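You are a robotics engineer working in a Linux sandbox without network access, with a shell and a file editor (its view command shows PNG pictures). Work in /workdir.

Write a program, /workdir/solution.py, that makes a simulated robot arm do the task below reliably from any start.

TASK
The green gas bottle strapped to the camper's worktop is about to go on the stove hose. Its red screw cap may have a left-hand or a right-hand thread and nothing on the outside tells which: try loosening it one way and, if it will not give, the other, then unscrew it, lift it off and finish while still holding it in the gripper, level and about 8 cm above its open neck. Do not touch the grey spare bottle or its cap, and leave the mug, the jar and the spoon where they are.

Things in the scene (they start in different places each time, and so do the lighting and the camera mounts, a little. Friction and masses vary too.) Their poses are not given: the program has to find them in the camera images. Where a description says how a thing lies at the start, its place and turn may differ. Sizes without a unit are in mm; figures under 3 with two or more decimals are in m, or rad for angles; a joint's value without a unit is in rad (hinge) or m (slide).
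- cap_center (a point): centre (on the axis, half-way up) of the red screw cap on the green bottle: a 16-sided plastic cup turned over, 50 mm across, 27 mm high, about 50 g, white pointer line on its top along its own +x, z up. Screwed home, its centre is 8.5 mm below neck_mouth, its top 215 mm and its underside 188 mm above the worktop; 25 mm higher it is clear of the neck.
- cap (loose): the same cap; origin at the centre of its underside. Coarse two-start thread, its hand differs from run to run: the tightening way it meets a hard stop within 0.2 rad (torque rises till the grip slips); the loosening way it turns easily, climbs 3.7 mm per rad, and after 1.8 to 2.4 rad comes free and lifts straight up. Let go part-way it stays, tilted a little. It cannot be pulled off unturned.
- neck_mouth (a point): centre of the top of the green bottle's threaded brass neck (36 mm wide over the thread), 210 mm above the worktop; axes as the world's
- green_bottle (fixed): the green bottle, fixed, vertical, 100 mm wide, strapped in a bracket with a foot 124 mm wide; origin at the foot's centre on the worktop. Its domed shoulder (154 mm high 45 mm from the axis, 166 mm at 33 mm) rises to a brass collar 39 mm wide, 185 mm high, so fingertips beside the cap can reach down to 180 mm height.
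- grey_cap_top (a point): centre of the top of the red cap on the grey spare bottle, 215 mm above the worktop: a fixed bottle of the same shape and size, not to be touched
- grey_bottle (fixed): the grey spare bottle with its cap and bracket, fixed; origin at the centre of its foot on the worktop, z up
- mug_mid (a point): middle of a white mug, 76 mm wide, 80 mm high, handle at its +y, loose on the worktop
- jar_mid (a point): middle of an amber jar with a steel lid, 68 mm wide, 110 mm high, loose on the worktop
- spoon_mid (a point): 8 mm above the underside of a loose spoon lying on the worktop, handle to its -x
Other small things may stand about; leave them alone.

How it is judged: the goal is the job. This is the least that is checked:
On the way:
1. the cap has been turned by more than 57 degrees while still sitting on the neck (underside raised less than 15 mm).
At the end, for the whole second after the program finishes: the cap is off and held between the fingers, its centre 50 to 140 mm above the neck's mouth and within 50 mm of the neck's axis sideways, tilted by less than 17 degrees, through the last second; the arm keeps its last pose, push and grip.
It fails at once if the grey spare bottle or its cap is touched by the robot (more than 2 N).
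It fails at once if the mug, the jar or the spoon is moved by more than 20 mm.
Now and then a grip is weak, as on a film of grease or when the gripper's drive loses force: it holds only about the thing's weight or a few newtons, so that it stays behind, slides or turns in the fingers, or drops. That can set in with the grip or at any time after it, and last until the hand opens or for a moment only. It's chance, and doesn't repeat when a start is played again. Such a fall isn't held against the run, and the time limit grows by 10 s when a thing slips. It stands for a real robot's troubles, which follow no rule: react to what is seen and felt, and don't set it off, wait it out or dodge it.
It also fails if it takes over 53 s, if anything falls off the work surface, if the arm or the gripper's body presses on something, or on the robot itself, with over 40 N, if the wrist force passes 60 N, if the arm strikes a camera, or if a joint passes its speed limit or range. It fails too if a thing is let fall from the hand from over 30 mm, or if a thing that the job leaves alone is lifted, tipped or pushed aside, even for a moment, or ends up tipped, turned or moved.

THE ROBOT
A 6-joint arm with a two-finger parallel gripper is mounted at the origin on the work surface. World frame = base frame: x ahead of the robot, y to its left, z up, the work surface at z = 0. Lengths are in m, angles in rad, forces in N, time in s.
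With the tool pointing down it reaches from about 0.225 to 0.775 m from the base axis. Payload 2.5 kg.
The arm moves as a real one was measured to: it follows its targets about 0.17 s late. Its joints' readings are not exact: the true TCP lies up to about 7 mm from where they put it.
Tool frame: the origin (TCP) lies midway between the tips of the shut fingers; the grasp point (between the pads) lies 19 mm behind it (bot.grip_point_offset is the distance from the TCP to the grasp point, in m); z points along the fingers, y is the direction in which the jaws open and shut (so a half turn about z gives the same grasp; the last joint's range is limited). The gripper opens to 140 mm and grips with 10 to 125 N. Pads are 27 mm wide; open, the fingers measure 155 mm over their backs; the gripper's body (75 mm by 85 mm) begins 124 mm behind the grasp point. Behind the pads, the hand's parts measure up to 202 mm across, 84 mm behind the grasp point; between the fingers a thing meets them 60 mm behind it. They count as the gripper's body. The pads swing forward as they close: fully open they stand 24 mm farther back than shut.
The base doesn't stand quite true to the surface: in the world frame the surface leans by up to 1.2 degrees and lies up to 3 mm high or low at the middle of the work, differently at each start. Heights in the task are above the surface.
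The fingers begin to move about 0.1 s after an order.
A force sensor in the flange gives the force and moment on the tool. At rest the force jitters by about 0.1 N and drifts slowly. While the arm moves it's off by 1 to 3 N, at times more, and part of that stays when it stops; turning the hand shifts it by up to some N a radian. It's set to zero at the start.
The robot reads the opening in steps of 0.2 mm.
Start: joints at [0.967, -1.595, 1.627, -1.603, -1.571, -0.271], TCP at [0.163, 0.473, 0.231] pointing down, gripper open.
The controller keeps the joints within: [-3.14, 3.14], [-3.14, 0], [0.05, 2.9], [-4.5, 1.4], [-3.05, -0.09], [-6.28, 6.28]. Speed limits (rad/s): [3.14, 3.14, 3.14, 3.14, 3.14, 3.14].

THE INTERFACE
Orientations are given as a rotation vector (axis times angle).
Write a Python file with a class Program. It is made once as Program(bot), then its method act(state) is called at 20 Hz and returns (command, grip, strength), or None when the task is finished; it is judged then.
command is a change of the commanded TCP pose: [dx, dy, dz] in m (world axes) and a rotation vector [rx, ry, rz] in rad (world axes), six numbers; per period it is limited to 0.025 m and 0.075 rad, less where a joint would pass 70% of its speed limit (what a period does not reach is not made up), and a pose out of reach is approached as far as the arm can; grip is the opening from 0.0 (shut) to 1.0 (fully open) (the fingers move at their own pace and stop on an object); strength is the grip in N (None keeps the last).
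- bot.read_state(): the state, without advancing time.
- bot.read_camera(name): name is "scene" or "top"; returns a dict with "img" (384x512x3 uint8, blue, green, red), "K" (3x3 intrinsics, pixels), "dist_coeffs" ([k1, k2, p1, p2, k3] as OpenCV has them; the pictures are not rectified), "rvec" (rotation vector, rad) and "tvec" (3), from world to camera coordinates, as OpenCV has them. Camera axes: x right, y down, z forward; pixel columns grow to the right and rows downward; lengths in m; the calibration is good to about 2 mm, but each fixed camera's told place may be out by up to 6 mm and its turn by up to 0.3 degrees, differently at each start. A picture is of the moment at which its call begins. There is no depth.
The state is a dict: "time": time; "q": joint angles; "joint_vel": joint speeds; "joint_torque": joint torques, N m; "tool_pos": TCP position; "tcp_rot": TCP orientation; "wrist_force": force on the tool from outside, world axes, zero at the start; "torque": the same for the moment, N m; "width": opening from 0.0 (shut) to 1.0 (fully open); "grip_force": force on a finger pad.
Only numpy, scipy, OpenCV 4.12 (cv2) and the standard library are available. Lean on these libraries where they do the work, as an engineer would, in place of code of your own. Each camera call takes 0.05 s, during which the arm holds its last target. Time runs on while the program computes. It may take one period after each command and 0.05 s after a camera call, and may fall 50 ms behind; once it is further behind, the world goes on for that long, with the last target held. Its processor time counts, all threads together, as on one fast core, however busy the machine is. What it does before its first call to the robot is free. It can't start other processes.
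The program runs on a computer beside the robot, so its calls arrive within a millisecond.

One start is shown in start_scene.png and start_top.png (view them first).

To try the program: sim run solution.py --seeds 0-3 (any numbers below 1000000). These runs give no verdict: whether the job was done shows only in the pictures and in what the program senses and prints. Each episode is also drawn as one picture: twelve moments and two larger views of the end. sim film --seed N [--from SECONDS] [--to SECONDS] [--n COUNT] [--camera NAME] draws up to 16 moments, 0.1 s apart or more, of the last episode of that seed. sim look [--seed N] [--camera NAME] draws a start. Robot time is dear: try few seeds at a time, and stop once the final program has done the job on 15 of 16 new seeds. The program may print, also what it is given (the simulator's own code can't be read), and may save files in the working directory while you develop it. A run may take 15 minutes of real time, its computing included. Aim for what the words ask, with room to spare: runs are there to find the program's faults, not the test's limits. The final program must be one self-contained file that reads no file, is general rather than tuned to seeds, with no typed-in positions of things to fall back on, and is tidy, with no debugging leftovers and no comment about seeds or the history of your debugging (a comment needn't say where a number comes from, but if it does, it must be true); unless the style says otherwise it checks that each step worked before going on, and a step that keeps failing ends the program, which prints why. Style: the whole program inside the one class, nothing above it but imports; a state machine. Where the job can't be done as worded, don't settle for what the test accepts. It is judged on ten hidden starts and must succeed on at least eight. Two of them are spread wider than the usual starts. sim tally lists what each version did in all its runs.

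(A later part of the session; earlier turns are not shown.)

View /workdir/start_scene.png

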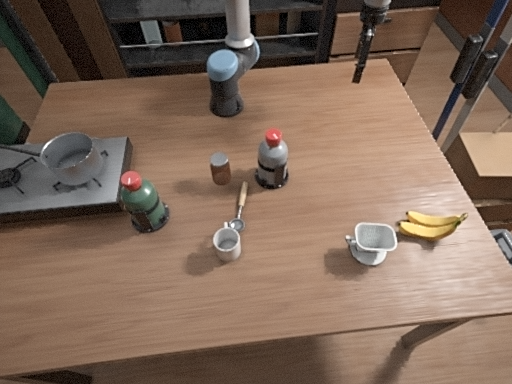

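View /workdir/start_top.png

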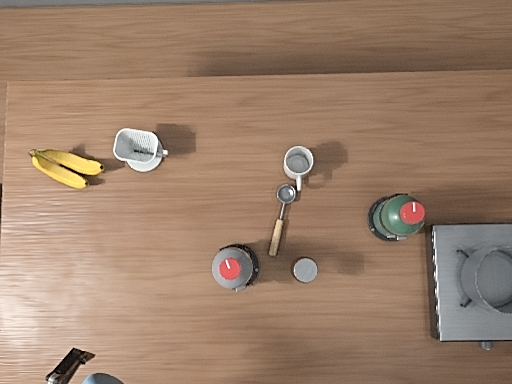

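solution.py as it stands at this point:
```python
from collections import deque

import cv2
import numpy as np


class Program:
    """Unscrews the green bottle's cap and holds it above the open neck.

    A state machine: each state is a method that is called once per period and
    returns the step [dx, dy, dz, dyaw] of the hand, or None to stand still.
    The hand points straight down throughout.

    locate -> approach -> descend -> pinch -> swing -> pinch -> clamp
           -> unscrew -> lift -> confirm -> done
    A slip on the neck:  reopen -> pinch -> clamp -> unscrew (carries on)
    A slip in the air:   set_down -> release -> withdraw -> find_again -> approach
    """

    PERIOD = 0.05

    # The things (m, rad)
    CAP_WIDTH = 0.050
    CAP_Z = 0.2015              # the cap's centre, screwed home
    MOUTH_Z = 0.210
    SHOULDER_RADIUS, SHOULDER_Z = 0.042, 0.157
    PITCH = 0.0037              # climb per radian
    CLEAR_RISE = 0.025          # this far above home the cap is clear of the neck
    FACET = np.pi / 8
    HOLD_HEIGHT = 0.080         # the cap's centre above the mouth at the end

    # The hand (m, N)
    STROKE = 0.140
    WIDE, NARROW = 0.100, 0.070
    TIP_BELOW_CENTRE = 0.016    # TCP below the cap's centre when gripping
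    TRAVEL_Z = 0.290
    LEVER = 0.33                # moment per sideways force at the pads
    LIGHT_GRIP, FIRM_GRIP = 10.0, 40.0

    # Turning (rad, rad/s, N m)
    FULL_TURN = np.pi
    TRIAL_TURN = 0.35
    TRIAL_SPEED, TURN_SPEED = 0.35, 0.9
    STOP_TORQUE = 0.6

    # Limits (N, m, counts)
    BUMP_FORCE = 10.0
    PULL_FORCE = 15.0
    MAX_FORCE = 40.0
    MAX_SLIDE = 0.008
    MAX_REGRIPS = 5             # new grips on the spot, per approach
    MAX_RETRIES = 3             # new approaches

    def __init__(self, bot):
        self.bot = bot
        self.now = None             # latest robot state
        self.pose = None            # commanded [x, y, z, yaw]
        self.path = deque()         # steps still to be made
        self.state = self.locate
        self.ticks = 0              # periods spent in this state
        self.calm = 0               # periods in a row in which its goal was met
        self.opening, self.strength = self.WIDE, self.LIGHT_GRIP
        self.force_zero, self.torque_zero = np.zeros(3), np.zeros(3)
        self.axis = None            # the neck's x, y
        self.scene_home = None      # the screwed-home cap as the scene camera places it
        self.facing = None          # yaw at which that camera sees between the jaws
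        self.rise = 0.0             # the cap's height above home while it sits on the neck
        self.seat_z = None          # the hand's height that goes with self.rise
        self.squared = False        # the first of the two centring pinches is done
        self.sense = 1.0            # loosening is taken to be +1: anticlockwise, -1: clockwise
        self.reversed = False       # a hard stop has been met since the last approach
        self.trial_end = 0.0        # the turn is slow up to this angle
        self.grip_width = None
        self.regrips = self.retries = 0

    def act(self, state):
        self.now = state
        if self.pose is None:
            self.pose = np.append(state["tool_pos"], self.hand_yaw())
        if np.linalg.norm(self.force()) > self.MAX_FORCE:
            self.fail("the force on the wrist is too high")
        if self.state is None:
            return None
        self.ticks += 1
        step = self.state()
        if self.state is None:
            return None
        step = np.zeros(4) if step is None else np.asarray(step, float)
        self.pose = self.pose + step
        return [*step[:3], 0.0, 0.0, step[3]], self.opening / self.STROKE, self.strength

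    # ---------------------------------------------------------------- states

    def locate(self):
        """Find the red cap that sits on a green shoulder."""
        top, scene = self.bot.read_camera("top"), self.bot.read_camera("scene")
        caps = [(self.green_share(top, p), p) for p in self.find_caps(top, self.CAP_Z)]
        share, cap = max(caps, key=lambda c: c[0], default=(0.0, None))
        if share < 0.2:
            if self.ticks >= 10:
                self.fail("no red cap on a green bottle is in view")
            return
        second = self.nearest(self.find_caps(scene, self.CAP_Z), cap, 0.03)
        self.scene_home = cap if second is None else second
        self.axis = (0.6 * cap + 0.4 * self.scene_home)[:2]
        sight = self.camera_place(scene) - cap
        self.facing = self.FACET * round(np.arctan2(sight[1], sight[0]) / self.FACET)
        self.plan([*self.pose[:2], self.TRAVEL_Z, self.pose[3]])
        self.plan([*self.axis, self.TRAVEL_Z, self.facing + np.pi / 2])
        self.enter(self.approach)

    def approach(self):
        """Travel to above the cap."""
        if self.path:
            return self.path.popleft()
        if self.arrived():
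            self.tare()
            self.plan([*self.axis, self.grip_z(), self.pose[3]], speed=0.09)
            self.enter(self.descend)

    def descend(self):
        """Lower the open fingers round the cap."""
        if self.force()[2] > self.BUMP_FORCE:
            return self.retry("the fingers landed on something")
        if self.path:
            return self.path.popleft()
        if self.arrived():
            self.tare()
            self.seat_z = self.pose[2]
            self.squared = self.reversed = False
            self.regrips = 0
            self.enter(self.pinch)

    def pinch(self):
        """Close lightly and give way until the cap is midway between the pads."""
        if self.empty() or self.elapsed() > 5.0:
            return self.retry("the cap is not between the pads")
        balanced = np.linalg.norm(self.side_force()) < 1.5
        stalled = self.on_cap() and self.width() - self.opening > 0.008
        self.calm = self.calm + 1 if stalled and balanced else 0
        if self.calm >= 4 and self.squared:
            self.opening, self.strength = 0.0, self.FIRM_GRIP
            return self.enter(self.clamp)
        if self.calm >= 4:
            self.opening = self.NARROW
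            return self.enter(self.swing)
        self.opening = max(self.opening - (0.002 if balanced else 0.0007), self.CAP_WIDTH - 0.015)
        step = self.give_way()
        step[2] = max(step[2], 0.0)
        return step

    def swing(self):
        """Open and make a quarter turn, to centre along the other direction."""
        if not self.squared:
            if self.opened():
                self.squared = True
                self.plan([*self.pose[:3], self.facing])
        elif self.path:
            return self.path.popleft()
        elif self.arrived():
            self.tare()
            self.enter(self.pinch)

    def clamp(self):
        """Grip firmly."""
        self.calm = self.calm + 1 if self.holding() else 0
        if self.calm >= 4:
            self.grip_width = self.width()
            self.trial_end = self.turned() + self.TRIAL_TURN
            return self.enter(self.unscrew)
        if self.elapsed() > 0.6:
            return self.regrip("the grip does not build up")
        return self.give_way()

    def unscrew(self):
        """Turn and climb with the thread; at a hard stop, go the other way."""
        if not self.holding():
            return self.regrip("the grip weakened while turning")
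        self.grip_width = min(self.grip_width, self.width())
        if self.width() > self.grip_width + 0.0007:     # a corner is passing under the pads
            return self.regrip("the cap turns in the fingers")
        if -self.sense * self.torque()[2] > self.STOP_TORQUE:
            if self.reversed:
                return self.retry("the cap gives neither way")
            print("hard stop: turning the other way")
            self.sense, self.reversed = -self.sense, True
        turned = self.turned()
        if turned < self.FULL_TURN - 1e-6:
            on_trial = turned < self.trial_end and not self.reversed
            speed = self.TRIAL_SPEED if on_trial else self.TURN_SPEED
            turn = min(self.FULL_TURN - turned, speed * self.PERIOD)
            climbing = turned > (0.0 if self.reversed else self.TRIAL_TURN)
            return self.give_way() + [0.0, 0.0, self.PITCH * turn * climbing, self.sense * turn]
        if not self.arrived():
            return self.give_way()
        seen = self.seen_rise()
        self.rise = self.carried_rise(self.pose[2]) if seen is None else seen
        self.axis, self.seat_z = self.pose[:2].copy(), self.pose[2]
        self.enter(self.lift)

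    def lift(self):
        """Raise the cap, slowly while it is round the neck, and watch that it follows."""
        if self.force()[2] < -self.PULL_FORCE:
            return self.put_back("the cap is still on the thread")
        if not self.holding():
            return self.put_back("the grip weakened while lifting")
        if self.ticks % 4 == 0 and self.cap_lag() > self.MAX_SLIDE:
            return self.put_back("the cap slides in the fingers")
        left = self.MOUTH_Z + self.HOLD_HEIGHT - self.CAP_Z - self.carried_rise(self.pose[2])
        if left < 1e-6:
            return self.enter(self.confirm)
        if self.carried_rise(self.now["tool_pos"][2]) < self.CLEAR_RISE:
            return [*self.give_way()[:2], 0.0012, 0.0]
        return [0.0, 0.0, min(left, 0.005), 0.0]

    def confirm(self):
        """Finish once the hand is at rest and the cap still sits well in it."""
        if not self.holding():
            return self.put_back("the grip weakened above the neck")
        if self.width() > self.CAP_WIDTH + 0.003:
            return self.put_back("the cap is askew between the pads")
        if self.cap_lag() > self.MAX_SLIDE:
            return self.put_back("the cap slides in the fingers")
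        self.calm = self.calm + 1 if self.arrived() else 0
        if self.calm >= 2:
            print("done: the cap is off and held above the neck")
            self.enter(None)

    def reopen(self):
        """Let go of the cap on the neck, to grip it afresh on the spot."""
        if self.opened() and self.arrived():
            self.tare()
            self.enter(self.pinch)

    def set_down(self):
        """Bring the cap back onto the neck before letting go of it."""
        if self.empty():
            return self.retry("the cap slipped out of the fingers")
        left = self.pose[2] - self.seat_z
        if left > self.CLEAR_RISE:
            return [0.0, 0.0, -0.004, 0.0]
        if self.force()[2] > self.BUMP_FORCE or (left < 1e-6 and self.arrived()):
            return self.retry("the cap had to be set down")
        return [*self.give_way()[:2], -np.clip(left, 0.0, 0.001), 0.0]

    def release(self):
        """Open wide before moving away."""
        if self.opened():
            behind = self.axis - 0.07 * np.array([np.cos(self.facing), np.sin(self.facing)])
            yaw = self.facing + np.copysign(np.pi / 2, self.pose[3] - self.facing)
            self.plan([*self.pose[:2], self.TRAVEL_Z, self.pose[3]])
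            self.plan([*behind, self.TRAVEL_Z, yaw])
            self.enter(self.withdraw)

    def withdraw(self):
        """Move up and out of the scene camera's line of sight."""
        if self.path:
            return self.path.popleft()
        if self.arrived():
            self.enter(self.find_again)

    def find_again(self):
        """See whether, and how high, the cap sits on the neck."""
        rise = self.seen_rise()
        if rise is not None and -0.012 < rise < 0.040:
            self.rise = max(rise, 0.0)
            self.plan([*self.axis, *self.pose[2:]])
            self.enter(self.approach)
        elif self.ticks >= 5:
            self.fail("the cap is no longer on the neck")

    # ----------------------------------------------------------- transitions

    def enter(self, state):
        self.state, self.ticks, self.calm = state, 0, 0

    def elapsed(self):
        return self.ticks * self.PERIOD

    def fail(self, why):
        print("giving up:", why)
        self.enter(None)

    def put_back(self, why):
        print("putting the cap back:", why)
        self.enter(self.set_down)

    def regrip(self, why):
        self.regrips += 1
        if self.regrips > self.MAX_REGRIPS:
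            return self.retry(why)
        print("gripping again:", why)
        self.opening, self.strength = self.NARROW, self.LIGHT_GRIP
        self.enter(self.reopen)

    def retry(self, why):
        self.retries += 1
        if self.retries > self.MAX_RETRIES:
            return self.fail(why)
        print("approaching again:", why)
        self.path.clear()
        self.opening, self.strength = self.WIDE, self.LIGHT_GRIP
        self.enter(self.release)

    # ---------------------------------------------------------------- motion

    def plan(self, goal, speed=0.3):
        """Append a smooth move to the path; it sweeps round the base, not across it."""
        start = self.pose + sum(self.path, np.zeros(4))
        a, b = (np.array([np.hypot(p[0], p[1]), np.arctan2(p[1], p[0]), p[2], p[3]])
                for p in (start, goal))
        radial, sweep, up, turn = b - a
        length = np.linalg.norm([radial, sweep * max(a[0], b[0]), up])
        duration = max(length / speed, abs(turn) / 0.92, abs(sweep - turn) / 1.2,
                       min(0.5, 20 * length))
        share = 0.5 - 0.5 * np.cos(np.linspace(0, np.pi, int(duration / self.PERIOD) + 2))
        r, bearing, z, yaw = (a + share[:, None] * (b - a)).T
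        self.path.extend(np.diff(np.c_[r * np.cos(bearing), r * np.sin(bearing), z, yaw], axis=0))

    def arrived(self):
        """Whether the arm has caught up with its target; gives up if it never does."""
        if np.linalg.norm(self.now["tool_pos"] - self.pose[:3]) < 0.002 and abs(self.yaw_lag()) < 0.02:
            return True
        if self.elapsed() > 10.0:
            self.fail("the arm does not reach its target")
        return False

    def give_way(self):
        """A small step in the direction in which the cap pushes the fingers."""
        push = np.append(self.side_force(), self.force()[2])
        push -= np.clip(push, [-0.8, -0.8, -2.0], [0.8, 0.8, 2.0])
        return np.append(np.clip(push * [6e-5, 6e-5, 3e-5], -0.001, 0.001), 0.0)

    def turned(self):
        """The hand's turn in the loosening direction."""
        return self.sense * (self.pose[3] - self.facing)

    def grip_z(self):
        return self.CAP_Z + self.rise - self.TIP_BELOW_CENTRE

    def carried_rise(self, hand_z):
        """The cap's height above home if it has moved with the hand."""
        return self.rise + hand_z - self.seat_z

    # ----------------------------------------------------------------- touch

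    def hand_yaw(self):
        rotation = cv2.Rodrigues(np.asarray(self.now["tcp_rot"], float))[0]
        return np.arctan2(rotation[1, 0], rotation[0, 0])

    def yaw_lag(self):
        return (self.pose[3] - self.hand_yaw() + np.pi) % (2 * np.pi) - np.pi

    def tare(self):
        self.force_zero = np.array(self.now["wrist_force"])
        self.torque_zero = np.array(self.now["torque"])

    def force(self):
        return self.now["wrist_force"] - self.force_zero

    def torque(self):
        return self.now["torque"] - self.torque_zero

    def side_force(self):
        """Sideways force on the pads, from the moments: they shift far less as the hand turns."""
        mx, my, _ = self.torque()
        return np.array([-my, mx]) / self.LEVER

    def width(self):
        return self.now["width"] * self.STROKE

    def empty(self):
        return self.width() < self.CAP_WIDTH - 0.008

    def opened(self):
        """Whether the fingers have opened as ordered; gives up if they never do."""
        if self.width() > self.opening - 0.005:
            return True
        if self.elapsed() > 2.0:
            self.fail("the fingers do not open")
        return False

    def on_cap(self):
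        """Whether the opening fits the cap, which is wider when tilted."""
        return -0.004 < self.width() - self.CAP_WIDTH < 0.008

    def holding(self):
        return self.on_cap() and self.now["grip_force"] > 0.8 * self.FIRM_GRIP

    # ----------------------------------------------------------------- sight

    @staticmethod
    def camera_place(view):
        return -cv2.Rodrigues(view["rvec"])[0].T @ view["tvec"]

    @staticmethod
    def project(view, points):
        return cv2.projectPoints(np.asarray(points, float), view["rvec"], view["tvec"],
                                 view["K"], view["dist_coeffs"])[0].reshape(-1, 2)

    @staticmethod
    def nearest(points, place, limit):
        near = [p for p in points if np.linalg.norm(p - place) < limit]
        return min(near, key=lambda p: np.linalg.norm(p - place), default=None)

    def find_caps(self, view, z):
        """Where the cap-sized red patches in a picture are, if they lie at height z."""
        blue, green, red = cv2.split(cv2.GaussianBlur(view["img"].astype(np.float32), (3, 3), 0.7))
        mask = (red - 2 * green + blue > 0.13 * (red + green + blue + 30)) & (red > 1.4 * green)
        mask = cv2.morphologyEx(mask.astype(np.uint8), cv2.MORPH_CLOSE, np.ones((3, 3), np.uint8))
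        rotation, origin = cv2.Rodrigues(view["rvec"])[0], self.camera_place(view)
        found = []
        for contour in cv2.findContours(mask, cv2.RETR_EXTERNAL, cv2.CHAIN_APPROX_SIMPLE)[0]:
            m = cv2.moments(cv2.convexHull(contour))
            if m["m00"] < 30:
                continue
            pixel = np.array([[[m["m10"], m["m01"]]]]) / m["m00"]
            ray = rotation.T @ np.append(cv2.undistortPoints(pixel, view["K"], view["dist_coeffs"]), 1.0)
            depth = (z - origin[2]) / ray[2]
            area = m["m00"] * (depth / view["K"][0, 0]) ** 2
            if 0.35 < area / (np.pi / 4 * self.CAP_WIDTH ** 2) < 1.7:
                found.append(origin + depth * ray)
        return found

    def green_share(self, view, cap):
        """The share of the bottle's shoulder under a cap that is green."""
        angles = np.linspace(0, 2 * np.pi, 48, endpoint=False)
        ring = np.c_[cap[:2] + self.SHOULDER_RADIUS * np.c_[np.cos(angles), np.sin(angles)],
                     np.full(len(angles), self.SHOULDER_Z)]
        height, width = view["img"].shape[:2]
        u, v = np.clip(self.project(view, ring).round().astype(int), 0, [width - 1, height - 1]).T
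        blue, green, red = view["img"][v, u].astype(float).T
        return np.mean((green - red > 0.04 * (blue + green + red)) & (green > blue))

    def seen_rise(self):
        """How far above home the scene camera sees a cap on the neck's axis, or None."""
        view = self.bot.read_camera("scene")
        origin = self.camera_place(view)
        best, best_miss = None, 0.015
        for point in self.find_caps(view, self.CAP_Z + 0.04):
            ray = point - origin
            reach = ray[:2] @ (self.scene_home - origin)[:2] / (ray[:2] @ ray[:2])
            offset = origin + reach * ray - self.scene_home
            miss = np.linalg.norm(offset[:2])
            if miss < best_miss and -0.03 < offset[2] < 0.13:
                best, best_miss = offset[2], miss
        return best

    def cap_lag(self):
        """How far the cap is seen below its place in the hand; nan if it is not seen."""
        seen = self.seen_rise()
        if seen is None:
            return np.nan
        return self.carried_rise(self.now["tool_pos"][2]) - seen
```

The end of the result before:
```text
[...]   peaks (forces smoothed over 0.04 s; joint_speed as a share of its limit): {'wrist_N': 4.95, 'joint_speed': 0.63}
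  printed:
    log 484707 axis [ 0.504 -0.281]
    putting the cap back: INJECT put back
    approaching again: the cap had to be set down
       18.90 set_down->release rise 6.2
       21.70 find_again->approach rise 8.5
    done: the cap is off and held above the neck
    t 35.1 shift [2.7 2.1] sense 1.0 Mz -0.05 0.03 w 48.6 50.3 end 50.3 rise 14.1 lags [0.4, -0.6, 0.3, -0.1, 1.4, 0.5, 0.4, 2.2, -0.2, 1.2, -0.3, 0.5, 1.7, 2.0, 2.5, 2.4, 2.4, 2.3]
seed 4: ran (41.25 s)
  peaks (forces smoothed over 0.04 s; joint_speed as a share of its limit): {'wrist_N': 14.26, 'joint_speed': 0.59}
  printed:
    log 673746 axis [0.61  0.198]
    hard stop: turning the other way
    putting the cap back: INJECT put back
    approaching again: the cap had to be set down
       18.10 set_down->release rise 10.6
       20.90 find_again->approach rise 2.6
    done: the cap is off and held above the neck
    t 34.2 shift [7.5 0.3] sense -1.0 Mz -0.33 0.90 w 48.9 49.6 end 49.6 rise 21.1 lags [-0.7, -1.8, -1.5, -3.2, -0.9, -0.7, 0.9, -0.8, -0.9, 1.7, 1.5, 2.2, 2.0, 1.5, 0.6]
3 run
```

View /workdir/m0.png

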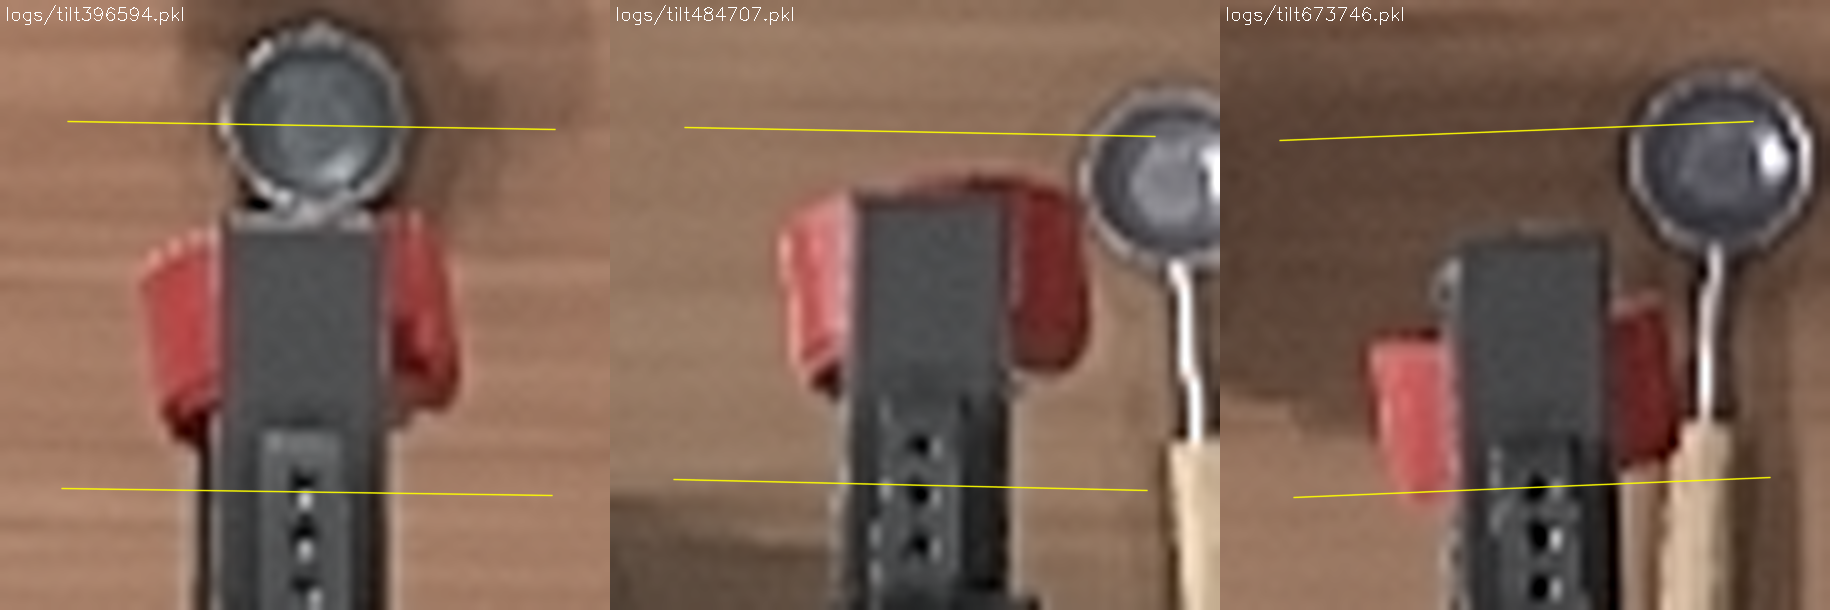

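```bash
cd /workdir; sed -i 's|^    FACET = np.pi / 8$|    FACET = np.pi / 8           # angle from one flat of the cap to the next|' solution.py; cat solution.py; sim run solution.py --seeds 100-107
```

```text
from collections import deque

import cv2
import numpy as np


class Program:
    """Unscrews the green bottle's cap and holds it above the open neck.

    A state machine: each state is a method that is called once per period and
    returns the step [dx, dy, dz, dyaw] of the hand, or None to stand still.
    The hand points straight down throughout.

    locate -> approach -> descend -> pinch -> swing -> pinch -> clamp
           -> unscrew -> lift -> confirm -> done
    A slip on the neck:  reopen -> pinch -> clamp -> unscrew (carries on)
    A slip in the air:   set_down -> release -> withdraw -> find_again -> approach
    """

    PERIOD = 0.05

    # The things (m, rad)
    CAP_WIDTH = 0.050
    CAP_Z = 0.2015              # the cap's centre, screwed home
    MOUTH_Z = 0.210
    SHOULDER_RADIUS, SHOULDER_Z = 0.042, 0.157
    PITCH = 0.0037              # climb per radian
    CLEAR_RISE = 0.025          # this far above home the cap is clear of the neck
    FACET = np.pi / 8           # angle from one flat of the cap to the next
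    HOLD_HEIGHT = 0.080         # the cap's centre above the mouth at the end

    # The hand (m, N)
    STROKE = 0.140
    WIDE, NARROW = 0.100, 0.070
    TIP_BELOW_CENTRE = 0.016    # TCP below the cap's centre when gripping
    TRAVEL_Z = 0.290
    LEVER = 0.33                # moment per sideways force at the pads
    LIGHT_GRIP, FIRM_GRIP = 10.0, 40.0

    # Turning (rad, rad/s, N m)
    FULL_TURN = np.pi
    TRIAL_TURN = 0.35
    TRIAL_SPEED, TURN_SPEED = 0.35, 0.9
    STOP_TORQUE = 0.6

    # Limits (N, m, counts)
    BUMP_FORCE = 10.0
    PULL_FORCE = 15.0
    MAX_FORCE = 40.0
    MAX_SLIDE = 0.008
    MAX_REGRIPS = 5             # new grips on the spot, per approach
    MAX_RETRIES = 3             # new approaches

    def __init__(self, bot):
        self.bot = bot
        self.now = None             # latest robot state
        self.pose = None            # commanded [x, y, z, yaw]
        self.path = deque()         # steps still to be made
        self.state = self.locate
        self.ticks = 0              # periods spent in this state
        self.calm = 0               # periods in a row in which its goal was met
        self.opening, self.strength = self.WIDE, self.LIGHT_GRIP
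        self.force_zero, self.torque_zero = np.zeros(3), np.zeros(3)
        self.axis = None            # the neck's x, y
        self.scene_home = None      # the screwed-home cap as the scene camera places it
        self.facing = None          # yaw at which that camera sees between the jaws
        self.rise = 0.0             # the cap's height above home while it sits on the neck
        self.seat_z = None          # the hand's height that goes with self.rise
        self.squared = False        # the first of the two centring pinches is done
        self.sense = 1.0            # loosening is taken to be +1: anticlockwise, -1: clockwise
        self.reversed = False       # a hard stop has been met since the last approach
        self.trial_end = 0.0        # the turn is slow up to this angle
        self.grip_width = None
        self.regrips = self.retries = 0

    def act(self, state):
        self.now = state
        if self.pose is None:
            self.pose = np.append(state["tool_pos"], self.hand_yaw())
        if np.linalg.norm(self.force()) > self.MAX_FORCE:
            self.fail("the force on the wrist is too high")
        if self.state is None:
            return None
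        self.ticks += 1
        step = self.state()
        if self.state is None:
            return None
        step = np.zeros(4) if step is None else np.asarray(step, float)
        self.pose = self.pose + step
        return [*step[:3], 0.0, 0.0, step[3]], self.opening / self.STROKE, self.strength

    # ---------------------------------------------------------------- states

    def locate(self):
        """Find the red cap that sits on a green shoulder."""
        top, scene = self.bot.read_camera("top"), self.bot.read_camera("scene")
        caps = [(self.green_share(top, p), p) for p in self.find_caps(top, self.CAP_Z)]
        share, cap = max(caps, key=lambda c: c[0], default=(0.0, None))
        if share < 0.2:
            if self.ticks >= 10:
                self.fail("no red cap on a green bottle is in view")
            return
        second = self.nearest(self.find_caps(scene, self.CAP_Z), cap, 0.03)
        self.scene_home = cap if second is None else second
        self.axis = (0.6 * cap + 0.4 * self.scene_home)[:2]
        sight = self.camera_place(scene) - cap
        self.facing = self.FACET * round(np.arctan2(sight[1], sight[0]) / self.FACET)
        self.plan([*self.pose[:2], self.TRAVEL_Z, self.pose[3]])
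        self.plan([*self.axis, self.TRAVEL_Z, self.facing + np.pi / 2])
        self.enter(self.approach)

    def approach(self):
        """Travel to above the cap."""
        if self.path:
            return self.path.popleft()
        if self.arrived():
            self.tare()
            self.plan([*self.axis, self.grip_z(), self.pose[3]], speed=0.09)
            self.enter(self.descend)

    def descend(self):
        """Lower the open fingers round the cap."""
        if self.force()[2] > self.BUMP_FORCE:
            return self.retry("the fingers landed on something")
        if self.path:
            return self.path.popleft()
        if self.arrived():
            self.tare()
            self.seat_z = self.pose[2]
            self.squared = self.reversed = False
            self.regrips = 0
            self.enter(self.pinch)

    def pinch(self):
        """Close lightly and give way until the cap is midway between the pads."""
        if self.empty() or self.elapsed() > 5.0:
            return self.retry("the cap is not between the pads")
        balanced = np.linalg.norm(self.side_force()) < 1.5
        stalled = self.on_cap() and self.width() - self.opening > 0.008
        self.calm = self.calm + 1 if stalled and balanced else 0
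        if self.calm >= 4 and self.squared:
            self.opening, self.strength = 0.0, self.FIRM_GRIP
            return self.enter(self.clamp)
        if self.calm >= 4:
            self.opening = self.NARROW
            return self.enter(self.swing)
        self.opening = max(self.opening - (0.002 if balanced else 0.0007), self.CAP_WIDTH - 0.015)
        step = self.give_way()
        step[2] = max(step[2], 0.0)
        return step

    def swing(self):
        """Open and make a quarter turn, to centre along the other direction."""
        if not self.squared:
            if self.opened():
                self.squared = True
                self.plan([*self.pose[:3], self.facing])
        elif self.path:
            return self.path.popleft()
        elif self.arrived():
            self.tare()
            self.enter(self.pinch)

    def clamp(self):
        """Grip firmly."""
        self.calm = self.calm + 1 if self.holding() else 0
        if self.calm >= 4:
            self.grip_width = self.width()
            self.trial_end = self.turned() + self.TRIAL_TURN
            return self.enter(self.unscrew)
        if self.elapsed() > 0.6:
            return self.regrip("the grip does not build up")
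        return self.give_way()

    def unscrew(self):
        """Turn and climb with the thread; at a hard stop, go the other way."""
        if not self.holding():
            return self.regrip("the grip weakened while turning")
        self.grip_width = min(self.grip_width, self.width())
        if self.width() > self.grip_width + 0.0007:     # a corner is passing under the pads
            return self.regrip("the cap turns in the fingers")
        if -self.sense * self.torque()[2] > self.STOP_TORQUE:
            if self.reversed:
                return self.retry("the cap gives neither way")
            print("hard stop: turning the other way")
            self.sense, self.reversed = -self.sense, True
        turned = self.turned()
        if turned < self.FULL_TURN - 1e-6:
            on_trial = turned < self.trial_end and not self.reversed
            speed = self.TRIAL_SPEED if on_trial else self.TURN_SPEED
            turn = min(self.FULL_TURN - turned, speed * self.PERIOD)
            climbing = turned > (0.0 if self.reversed else self.TRIAL_TURN)
            return self.give_way() + [0.0, 0.0, self.PITCH * turn * climbing, self.sense * turn]
        if not self.arrived():
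            return self.give_way()
        seen = self.seen_rise()
        self.rise = self.carried_rise(self.pose[2]) if seen is None else seen
        self.axis, self.seat_z = self.pose[:2].copy(), self.pose[2]
        self.enter(self.lift)

    def lift(self):
        """Raise the cap, slowly while it is round the neck, and watch that it follows."""
        if self.force()[2] < -self.PULL_FORCE:
            return self.put_back("the cap is still on the thread")
        if not self.holding():
            return self.put_back("the grip weakened while lifting")
        if self.ticks % 4 == 0 and self.cap_lag() > self.MAX_SLIDE:
            return self.put_back("the cap slides in the fingers")
        left = self.MOUTH_Z + self.HOLD_HEIGHT - self.CAP_Z - self.carried_rise(self.pose[2])
        if left < 1e-6:
            return self.enter(self.confirm)
        if self.carried_rise(self.now["tool_pos"][2]) < self.CLEAR_RISE:
            return [*self.give_way()[:2], 0.0012, 0.0]
        return [0.0, 0.0, min(left, 0.005), 0.0]

    def confirm(self):
        """Finish once the hand is at rest and the cap still sits well in it."""
        if not self.holding():
            return self.put_back("the grip weakened above the neck")
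        if self.width() > self.CAP_WIDTH + 0.003:
            return self.put_back("the cap is askew between the pads")
        if self.cap_lag() > self.MAX_SLIDE:
            return self.put_back("the cap slides in the fingers")
        self.calm = self.calm + 1 if self.arrived() else 0
        if self.calm >= 2:
            print("done: the cap is off and held above the neck")
            self.enter(None)

    def reopen(self):
        """Let go of the cap on the neck, to grip it afresh on the spot."""
        if self.opened() and self.arrived():
            self.tare()
            self.enter(self.pinch)

    def set_down(self):
        """Bring the cap back onto the neck before letting go of it."""
        if self.empty():
            return self.retry("the cap slipped out of the fingers")
        left = self.pose[2] - self.seat_z
        if left > self.CLEAR_RISE:
            return [0.0, 0.0, -0.004, 0.0]
        if self.force()[2] > self.BUMP_FORCE or (left < 1e-6 and self.arrived()):
            return self.retry("the cap had to be set down")
        return [*self.give_way()[:2], -np.clip(left, 0.0, 0.001), 0.0]

    def release(self):
        """Open wide before moving away."""
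        if self.opened():
            behind = self.axis - 0.07 * np.array([np.cos(self.facing), np.sin(self.facing)])
            yaw = self.facing + np.copysign(np.pi / 2, self.pose[3] - self.facing)
            self.plan([*self.pose[:2], self.TRAVEL_Z, self.pose[3]])
            self.plan([*behind, self.TRAVEL_Z, yaw])
            self.enter(self.withdraw)

    def withdraw(self):
        """Move up and out of the scene camera's line of sight."""
        if self.path:
            return self.path.popleft()
        if self.arrived():
            self.enter(self.find_again)

    def find_again(self):
        """See whether, and how high, the cap sits on the neck."""
        rise = self.seen_rise()
        if rise is not None and -0.012 < rise < 0.040:
            self.rise = max(rise, 0.0)
            self.plan([*self.axis, *self.pose[2:]])
            self.enter(self.approach)
        elif self.ticks >= 5:
            self.fail("the cap is no longer on the neck")

    # ----------------------------------------------------------- transitions

    def enter(self, state):
        self.state, self.ticks, self.calm = state, 0, 0

    def elapsed(self):
        return self.ticks * self.PERIOD

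    def fail(self, why):
        print("giving up:", why)
        self.enter(None)

    def put_back(self, why):
        print("putting the cap back:", why)
        self.enter(self.set_down)

    def regrip(self, why):
        self.regrips += 1
        if self.regrips > self.MAX_REGRIPS:
            return self.retry(why)
        print("gripping again:", why)
        self.opening, self.strength = self.NARROW, self.LIGHT_GRIP
        self.enter(self.reopen)

    def retry(self, why):
        self.retries += 1
        if self.retries > self.MAX_RETRIES:
            return self.fail(why)
        print("approaching again:", why)
        self.path.clear()
        self.opening, self.strength = self.WIDE, self.LIGHT_GRIP
        self.enter(self.release)

    # ---------------------------------------------------------------- motion

    def plan(self, goal, speed=0.3):
        """Append a smooth move to the path; it sweeps round the base, not across it."""
        start = self.pose + sum(self.path, np.zeros(4))
        a, b = (np.array([np.hypot(p[0], p[1]), np.arctan2(p[1], p[0]), p[2], p[3]])
                for p in (start, goal))
        radial, sweep, up, turn = b - a
        length = np.linalg.norm([radial, sweep * max(a[0], b[0]), up])
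        duration = max(length / speed, abs(turn) / 0.92, abs(sweep - turn) / 1.2,
                       min(0.5, 20 * length))
        share = 0.5 - 0.5 * np.cos(np.linspace(0, np.pi, int(duration / self.PERIOD) + 2))
        r, bearing, z, yaw = (a + share[:, None] * (b - a)).T
        self.path.extend(np.diff(np.c_[r * np.cos(bearing), r * np.sin(bearing), z, yaw], axis=0))

    def arrived(self):
        """Whether the arm has caught up with its target; gives up if it never does."""
        if np.linalg.norm(self.now["tool_pos"] - self.pose[:3]) < 0.002 and abs(self.yaw_lag()) < 0.02:
            return True
        if self.elapsed() > 10.0:
            self.fail("the arm does not reach its target")
        return False

    def give_way(self):
        """A small step in the direction in which the cap pushes the fingers."""
        push = np.append(self.side_force(), self.force()[2])
        push -= np.clip(push, [-0.8, -0.8, -2.0], [0.8, 0.8, 2.0])
        return np.append(np.clip(push * [6e-5, 6e-5, 3e-5], -0.001, 0.001), 0.0)

    def turned(self):
        """The hand's turn in the loosening direction."""
        return self.sense * (self.pose[3] - self.facing)

    def grip_z(self):
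        return self.CAP_Z + self.rise - self.TIP_BELOW_CENTRE

    def carried_rise(self, hand_z):
        """The cap's height above home if it has moved with the hand."""
        return self.rise + hand_z - self.seat_z

    # ----------------------------------------------------------------- touch

    def hand_yaw(self):
        rotation = cv2.Rodrigues(np.asarray(self.now["tcp_rot"], float))[0]
        return np.arctan2(rotation[1, 0], rotation[0, 0])

    def yaw_lag(self):
        return (self.pose[3] - self.hand_yaw() + np.pi) % (2 * np.pi) - np.pi

    def tare(self):
        self.force_zero = np.array(self.now["wrist_force"])
        self.torque_zero = np.array(self.now["torque"])

    def force(self):
        return self.now["wrist_force"] - self.force_zero

    def torque(self):
        return self.now["torque"] - self.torque_zero

    def side_force(self):
        """Sideways force on the pads, from the moments: they shift far less as the hand turns."""
        mx, my, _ = self.torque()
        return np.array([-my, mx]) / self.LEVER

    def width(self):
        return self.now["width"] * self.STROKE

    def empty(self):
        return self.width() < self.CAP_WIDTH - 0.008

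    def opened(self):
        """Whether the fingers have opened as ordered; gives up if they never do."""
        if self.width() > self.opening - 0.005:
            return True
        if self.elapsed() > 2.0:
            self.fail("the fingers do not open")
        return False

    def on_cap(self):
        """Whether the opening fits the cap, which is wider when tilted."""
        return -0.004 < self.width() - self.CAP_WIDTH < 0.008

    def holding(self):
        return self.on_cap() and self.now["grip_force"] > 0.8 * self.FIRM_GRIP

    # ----------------------------------------------------------------- sight

    @staticmethod
    def camera_place(view):
        return -cv2.Rodrigues(view["rvec"])[0].T @ view["tvec"]

    @staticmethod
    def project(view, points):
        return cv2.projectPoints(np.asarray(points, float), view["rvec"], view["tvec"],
                                 view["K"], view["dist_coeffs"])[0].reshape(-1, 2)

    @staticmethod
    def nearest(points, place, limit):
        near = [p for p in points if np.linalg.norm(p - place) < limit]
        return min(near, key=lambda p: np.linalg.norm(p - place), default=None)

    def find_caps(self, view, z):
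        """Where the cap-sized red patches in a picture are, if they lie at height z."""
        blue, green, red = cv2.split(cv2.GaussianBlur(view["img"].astype(np.float32), (3, 3), 0.7))
        mask = (red - 2 * green + blue > 0.13 * (red + green + blue + 30)) & (red > 1.4 * green)
        mask = cv2.morphologyEx(mask.astype(np.uint8), cv2.MORPH_CLOSE, np.ones((3, 3), np.uint8))
        rotation, origin = cv2.Rodrigues(view["rvec"])[0], self.camera_place(view)
        found = []
        for contour in cv2.findContours(mask, cv2.RETR_EXTERNAL, cv2.CHAIN_APPROX_SIMPLE)[0]:
            m = cv2.moments(cv2.convexHull(contour))
            if m["m00"] < 30:
                continue
            pixel = np.array([[[m["m10"], m["m01"]]]]) / m["m00"]
            ray = rotation.T @ np.append(cv2.undistortPoints(pixel, view["K"], view["dist_coeffs"]), 1.0)
            depth = (z - origin[2]) / ray[2]
            area = m["m00"] * (depth / view["K"][0, 0]) ** 2
            if 0.35 < area / (np.pi / 4 * self.CAP_WIDTH ** 2) < 1.7:
                found.append(origin + depth * ray)
        return found

    def green_share(self, view, cap):
        """The share of the bottle's shoulder under a cap that is green."""
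        angles = np.linspace(0, 2 * np.pi, 48, endpoint=False)
        ring = np.c_[cap[:2] + self.SHOULDER_RADIUS * np.c_[np.cos(angles), np.sin(angles)],
                     np.full(len(angles), self.SHOULDER_Z)]
        height, width = view["img"].shape[:2]
        u, v = np.clip(self.project(view, ring).round().astype(int), 0, [width - 1, height - 1]).T
        blue, green, red = view["img"][v, u].astype(float).T
        return np.mean((green - red > 0.04 * (blue + green + red)) & (green > blue))

    def seen_rise(self):
        """How far above home the scene camera sees a cap on the neck's axis, or None."""
        view = self.bot.read_camera("scene")
        origin = self.camera_place(view)
        best, best_miss = None, 0.015
        for point in self.find_caps(view, self.CAP_Z + 0.04):
            ray = point - origin
            reach = ray[:2] @ (self.scene_home - origin)[:2] / (ray[:2] @ ray[:2])
            offset = origin + reach * ray - self.scene_home
            miss = np.linalg.norm(offset[:2])
            if miss < best_miss and -0.03 < offset[2] < 0.13:
                best, best_miss = offset[2], miss
        return best

    def cap_lag(self):
        """How far the cap is seen below its place in the hand; nan if it is not seen."""
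        seen = self.seen_rise()
        if seen is None:
            return np.nan
        return self.carried_rise(self.now["tool_pos"][2]) - seen
seed 100: ran (17.05 s)
  peaks (forces smoothed over 0.04 s; joint_speed as a share of its limit): {'wrist_N': 15.47, 'joint_speed': 0.44}
  printed:
    done: the cap is off and held above the neck
seed 101: ran (18.25 s)
  peaks (forces smoothed over 0.04 s; joint_speed as a share of its limit): {'wrist_N': 9.71, 'joint_speed': 0.44}
  printed:
    hard stop: turning the other way
    done: the cap is off and held above the neck
seed 102: ran (16.9 s)
  peaks (forces smoothed over 0.04 s; joint_speed as a share of its limit): {'wrist_N': 3.96, 'joint_speed': 0.44}
  printed:
    hard stop: turning the other way
    done: the cap is off and held above the neck
seed 103: ran (21.2 s)
  peaks (forces smoothed over 0.04 s; joint_speed as a share of its limit): {'wrist_N': 10.81, 'joint_speed': 0.44}
  printed:
    gripping again: the grip does not build up
    done: the cap is off and held above the neck
seed 104: ran (18.9 s)
  peaks (forces smoothed over 0.04 s; joint_speed as a share of its limit): {'wrist_N': 15.63, 'joint_speed': 0.44}
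  printed:
    gripping again: the grip does not build up
    done: the cap is off and held above the neck
seed 105: ran (17.35 s)
  peaks (forces smoothed over 0.04 s; joint_speed as a share of its limit): {'wrist_N': 13.05, 'joint_speed': 0.44}
  printed:
    hard stop: turning the other way
    done: the cap is off and held above the neck
seed 106: ran (18.1 s)
  peaks (forces smoothed over 0.04 s; joint_speed as a share of its limit): {'wrist_N': 16.54, 'joint_speed': 0.44}
  printed:
    hard stop: turning the other way
    done: the cap is off and held above the neck
seed 107: ran (17.45 s)
  peaks (forces smoothed over 0.04 s; joint_speed as a share of its limit): {'wrist_N': 15.54, 'joint_speed': 0.44}
  printed:
    done: the cap is off and held above the neck
seed 100 drawn, picture: /workdir/pics/film_43_100.png
seed 101 drawn, picture: /workdir/pics/film_43_101.png
seed 102 drawn, picture: /workdir/pics/film_43_102.png
seed 103 drawn, picture: /workdir/pics/film_43_103.png
seed 104 drawn, picture: /workdir/pics/film_43_104.png
seed 105 drawn, picture: /workdir/pics/film_43_105.png
seed 106 drawn, picture: /workdir/pics/film_43_106.png
seed 107 drawn, picture: /workdir/pics/film_43_107.png
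8 run
```

```bash
cd /workdir; sim run solution.py --seeds 108-115 | grep -v drawn; python3 - <<'E'
import cv2,glob,numpy as np
o=[]
for s in range(100,116):
    m=cv2.imread(glob.glob('pics/film_*_%d.png'%s)[0])[675:1025,640:1140].copy();cv2.putText(m,str(s),(5,340),0,.8,(255,255,255),2);o.append(m)
cv2.imwrite('m0.png',np.vstack([np.hstack(o[i*4:i*4+4]) for i in range(4)]))
E
sim tally
```

View /workdir/m0.png

```text
seed 108: ran (17.85 s)
  peaks (forces smoothed over 0.04 s; joint_speed as a share of its limit): {'wrist_N': 12.5, 'joint_speed': 0.44}
  printed:
    done: the cap is off and held above the neck
seed 109: ran (19.8 s)
  peaks (forces smoothed over 0.04 s; joint_speed as a share of its limit): {'wrist_N': 13.54, 'joint_speed': 0.44}
  printed:
    done: the cap is off and held above the neck
seed 110: ran (18.7 s)
  peaks (forces smoothed over 0.04 s; joint_speed as a share of its limit): {'wrist_N': 13.86, 'joint_speed': 0.44}
  printed:
    done: the cap is off and held above the neck
seed 111: ran (17.3 s)
  peaks (forces smoothed over 0.04 s; joint_speed as a share of its limit): {'wrist_N': 15.25, 'joint_speed': 0.44}
  printed:
    hard stop: turning the other way
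    done: the cap is off and held above the neck
seed 112: ran (17.1 s)
  peaks (forces smoothed over 0.04 s; joint_speed as a share of its limit): {'wrist_N': 7.55, 'joint_speed': 0.44}
  printed:
    done: the cap is off and held above the neck
seed 113: ran (17.1 s)
  peaks (forces smoothed over 0.04 s; joint_speed as a share of its limit): {'wrist_N': 4.48, 'joint_speed': 0.44}
  printed:
    hard stop: turning the other way
    done: the cap is off and held above the neck
seed 114: ran (18.0 s)
  peaks (forces smoothed over 0.04 s; joint_speed as a share of its limit): {'wrist_N': 17.24, 'joint_speed': 0.44}
  printed:
    hard stop: turning the other way
    done: the cap is off and held above the neck
seed 115: ran (18.7 s)
  peaks (forces smoothed over 0.04 s; joint_speed as a share of its limit): {'wrist_N': 14.88, 'joint_speed': 0.44}
  printed:
    hard stop: turning the other way
    done: the cap is off and held above the neck
8 run
version 1, dump.py: 1 runs, on seeds 0; peak wrist force 0 N, highest fall 0 mm, largest shift of a thing to be left alone 0 mm
version 2, dump.py: 6 runs, on seeds 1-6; peak wrist force 0 N, highest fall 0 mm, largest shift of a thing to be left alone 0 mm
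version 3, exp.py: 1 runs, on seeds 0; peak wrist force 13 N, highest fall 0 mm, largest shift of a thing to be left alone 0 mm
version 4, dev.py: 4 runs, on seeds 1-4; peak wrist force 20 N, highest fall 0 mm, largest shift of a thing to be left alone 0 mm
version 5, dev.py: 8 runs, on seeds 5-12; peak wrist force 16 N, highest fall 0 mm, largest shift of a thing to be left alone 0 mm
version 6, dev_drop.py: 4 runs, on seeds 1-4; peak wrist force 14 N, highest fall 178 mm, largest shift of a thing to be left alone 0 mm
version 7, dev_drop.py: 4 runs, on seeds 1-4; peak wrist force 17 N, highest fall 0 mm, largest shift of a thing to be left alone 0 mm
version 8, dev_drop.py: 4 runs, on seeds 1-4; peak wrist force 14 N, highest fall 108 mm, largest shift of a thing to be left alone 0 mm
version 9, dev_tilt.py: 3 runs, on seeds 1,3-4; peak wrist force 14 N, highest fall 0 mm, largest shift of a thing to be left alone 0 mm
version 10, solution.py as it stands: 16 runs, on seeds 100-115; peak wrist force 17 N, highest fall 0 mm, largest shift of a thing to be left alone 0 mm
```

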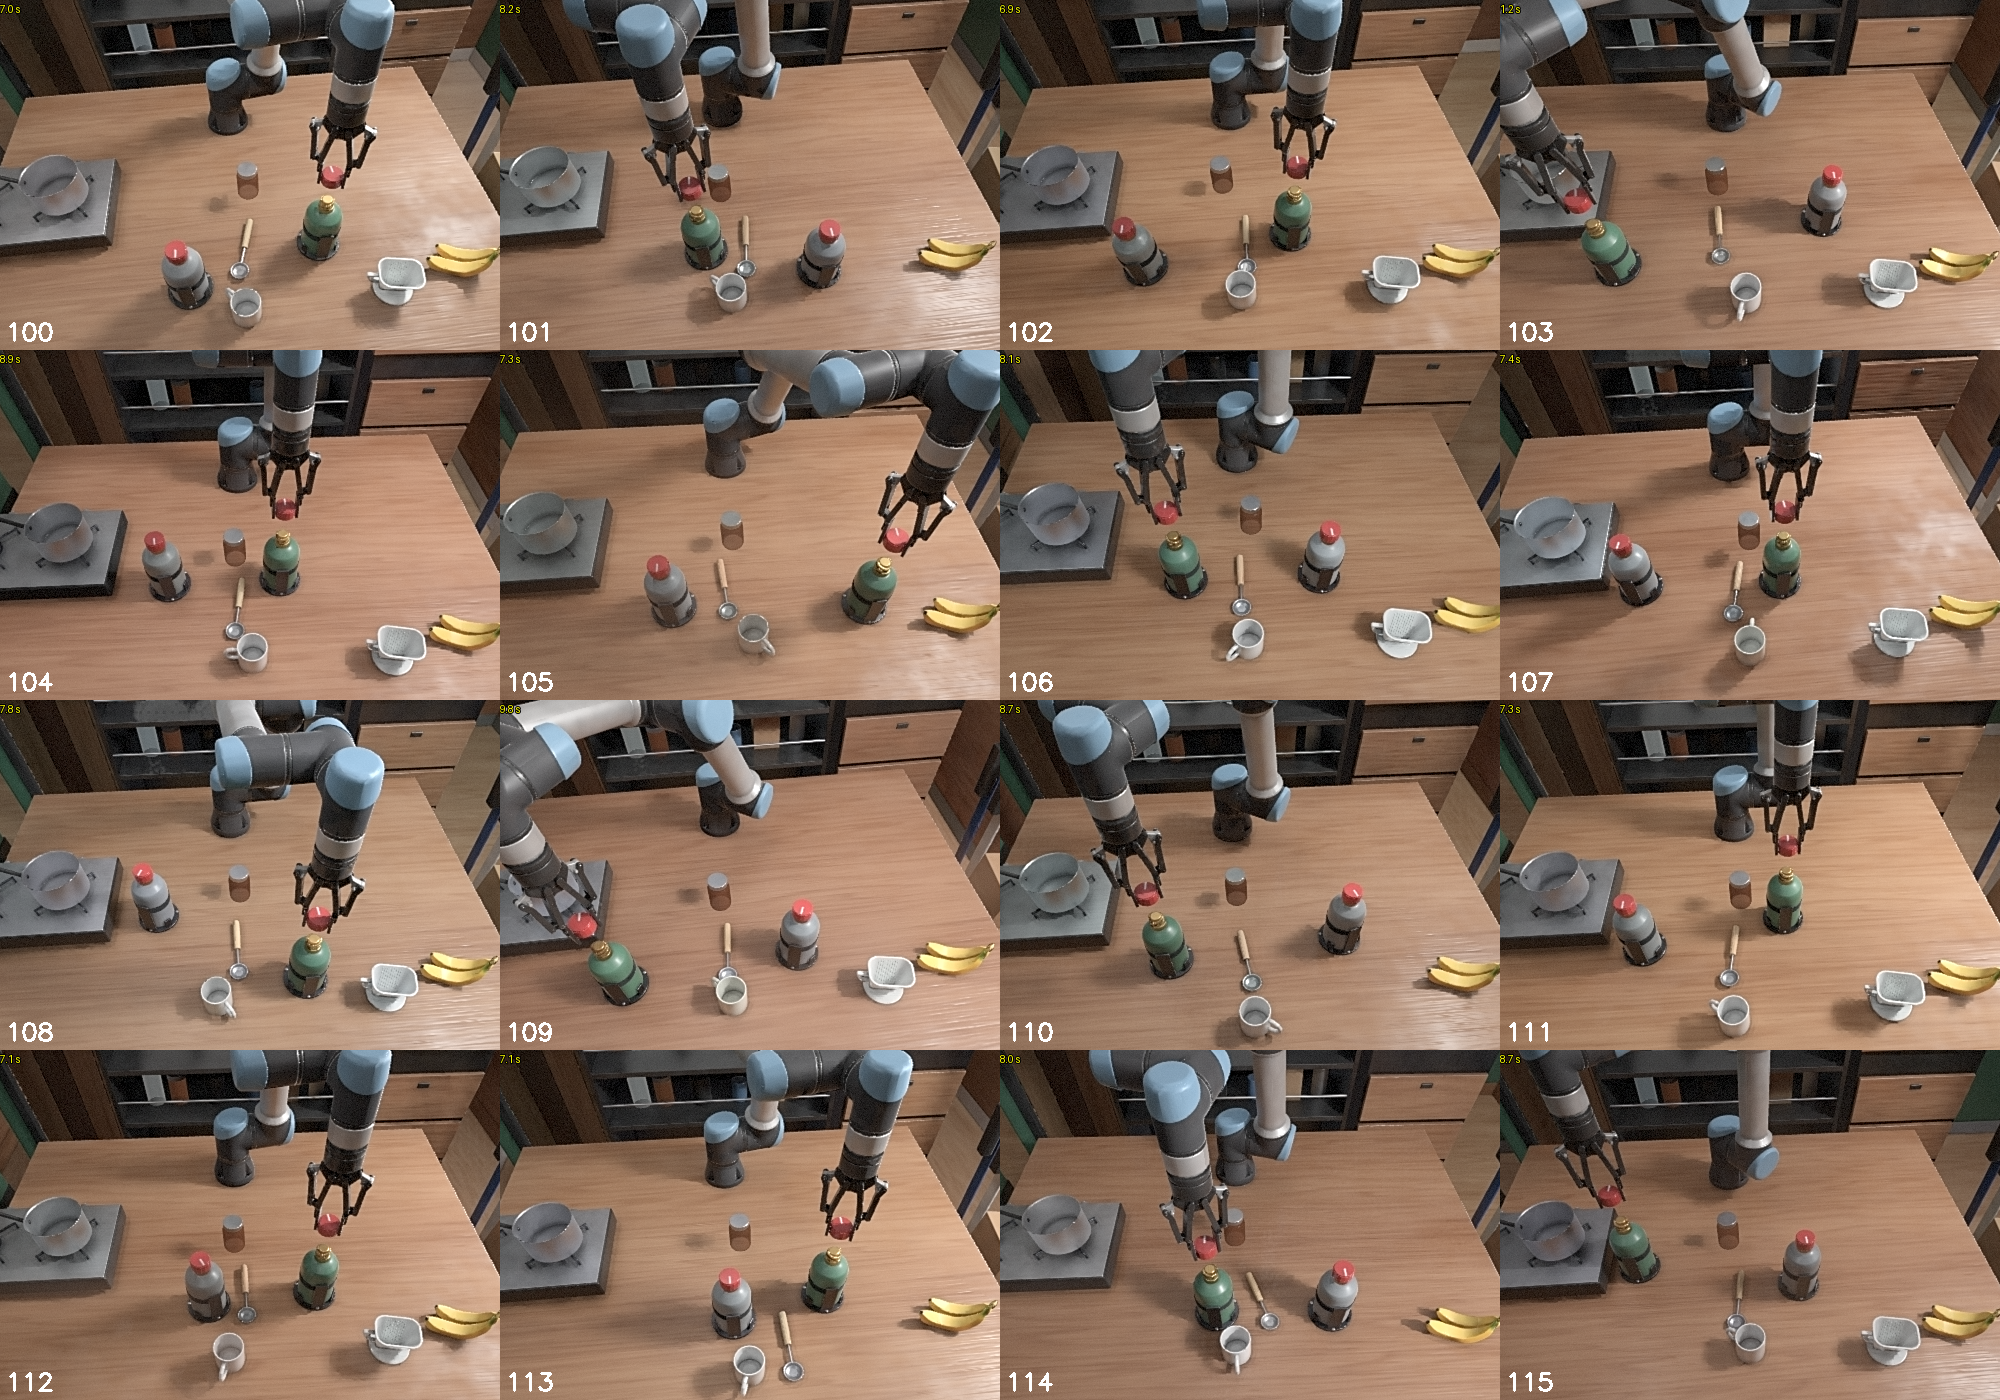

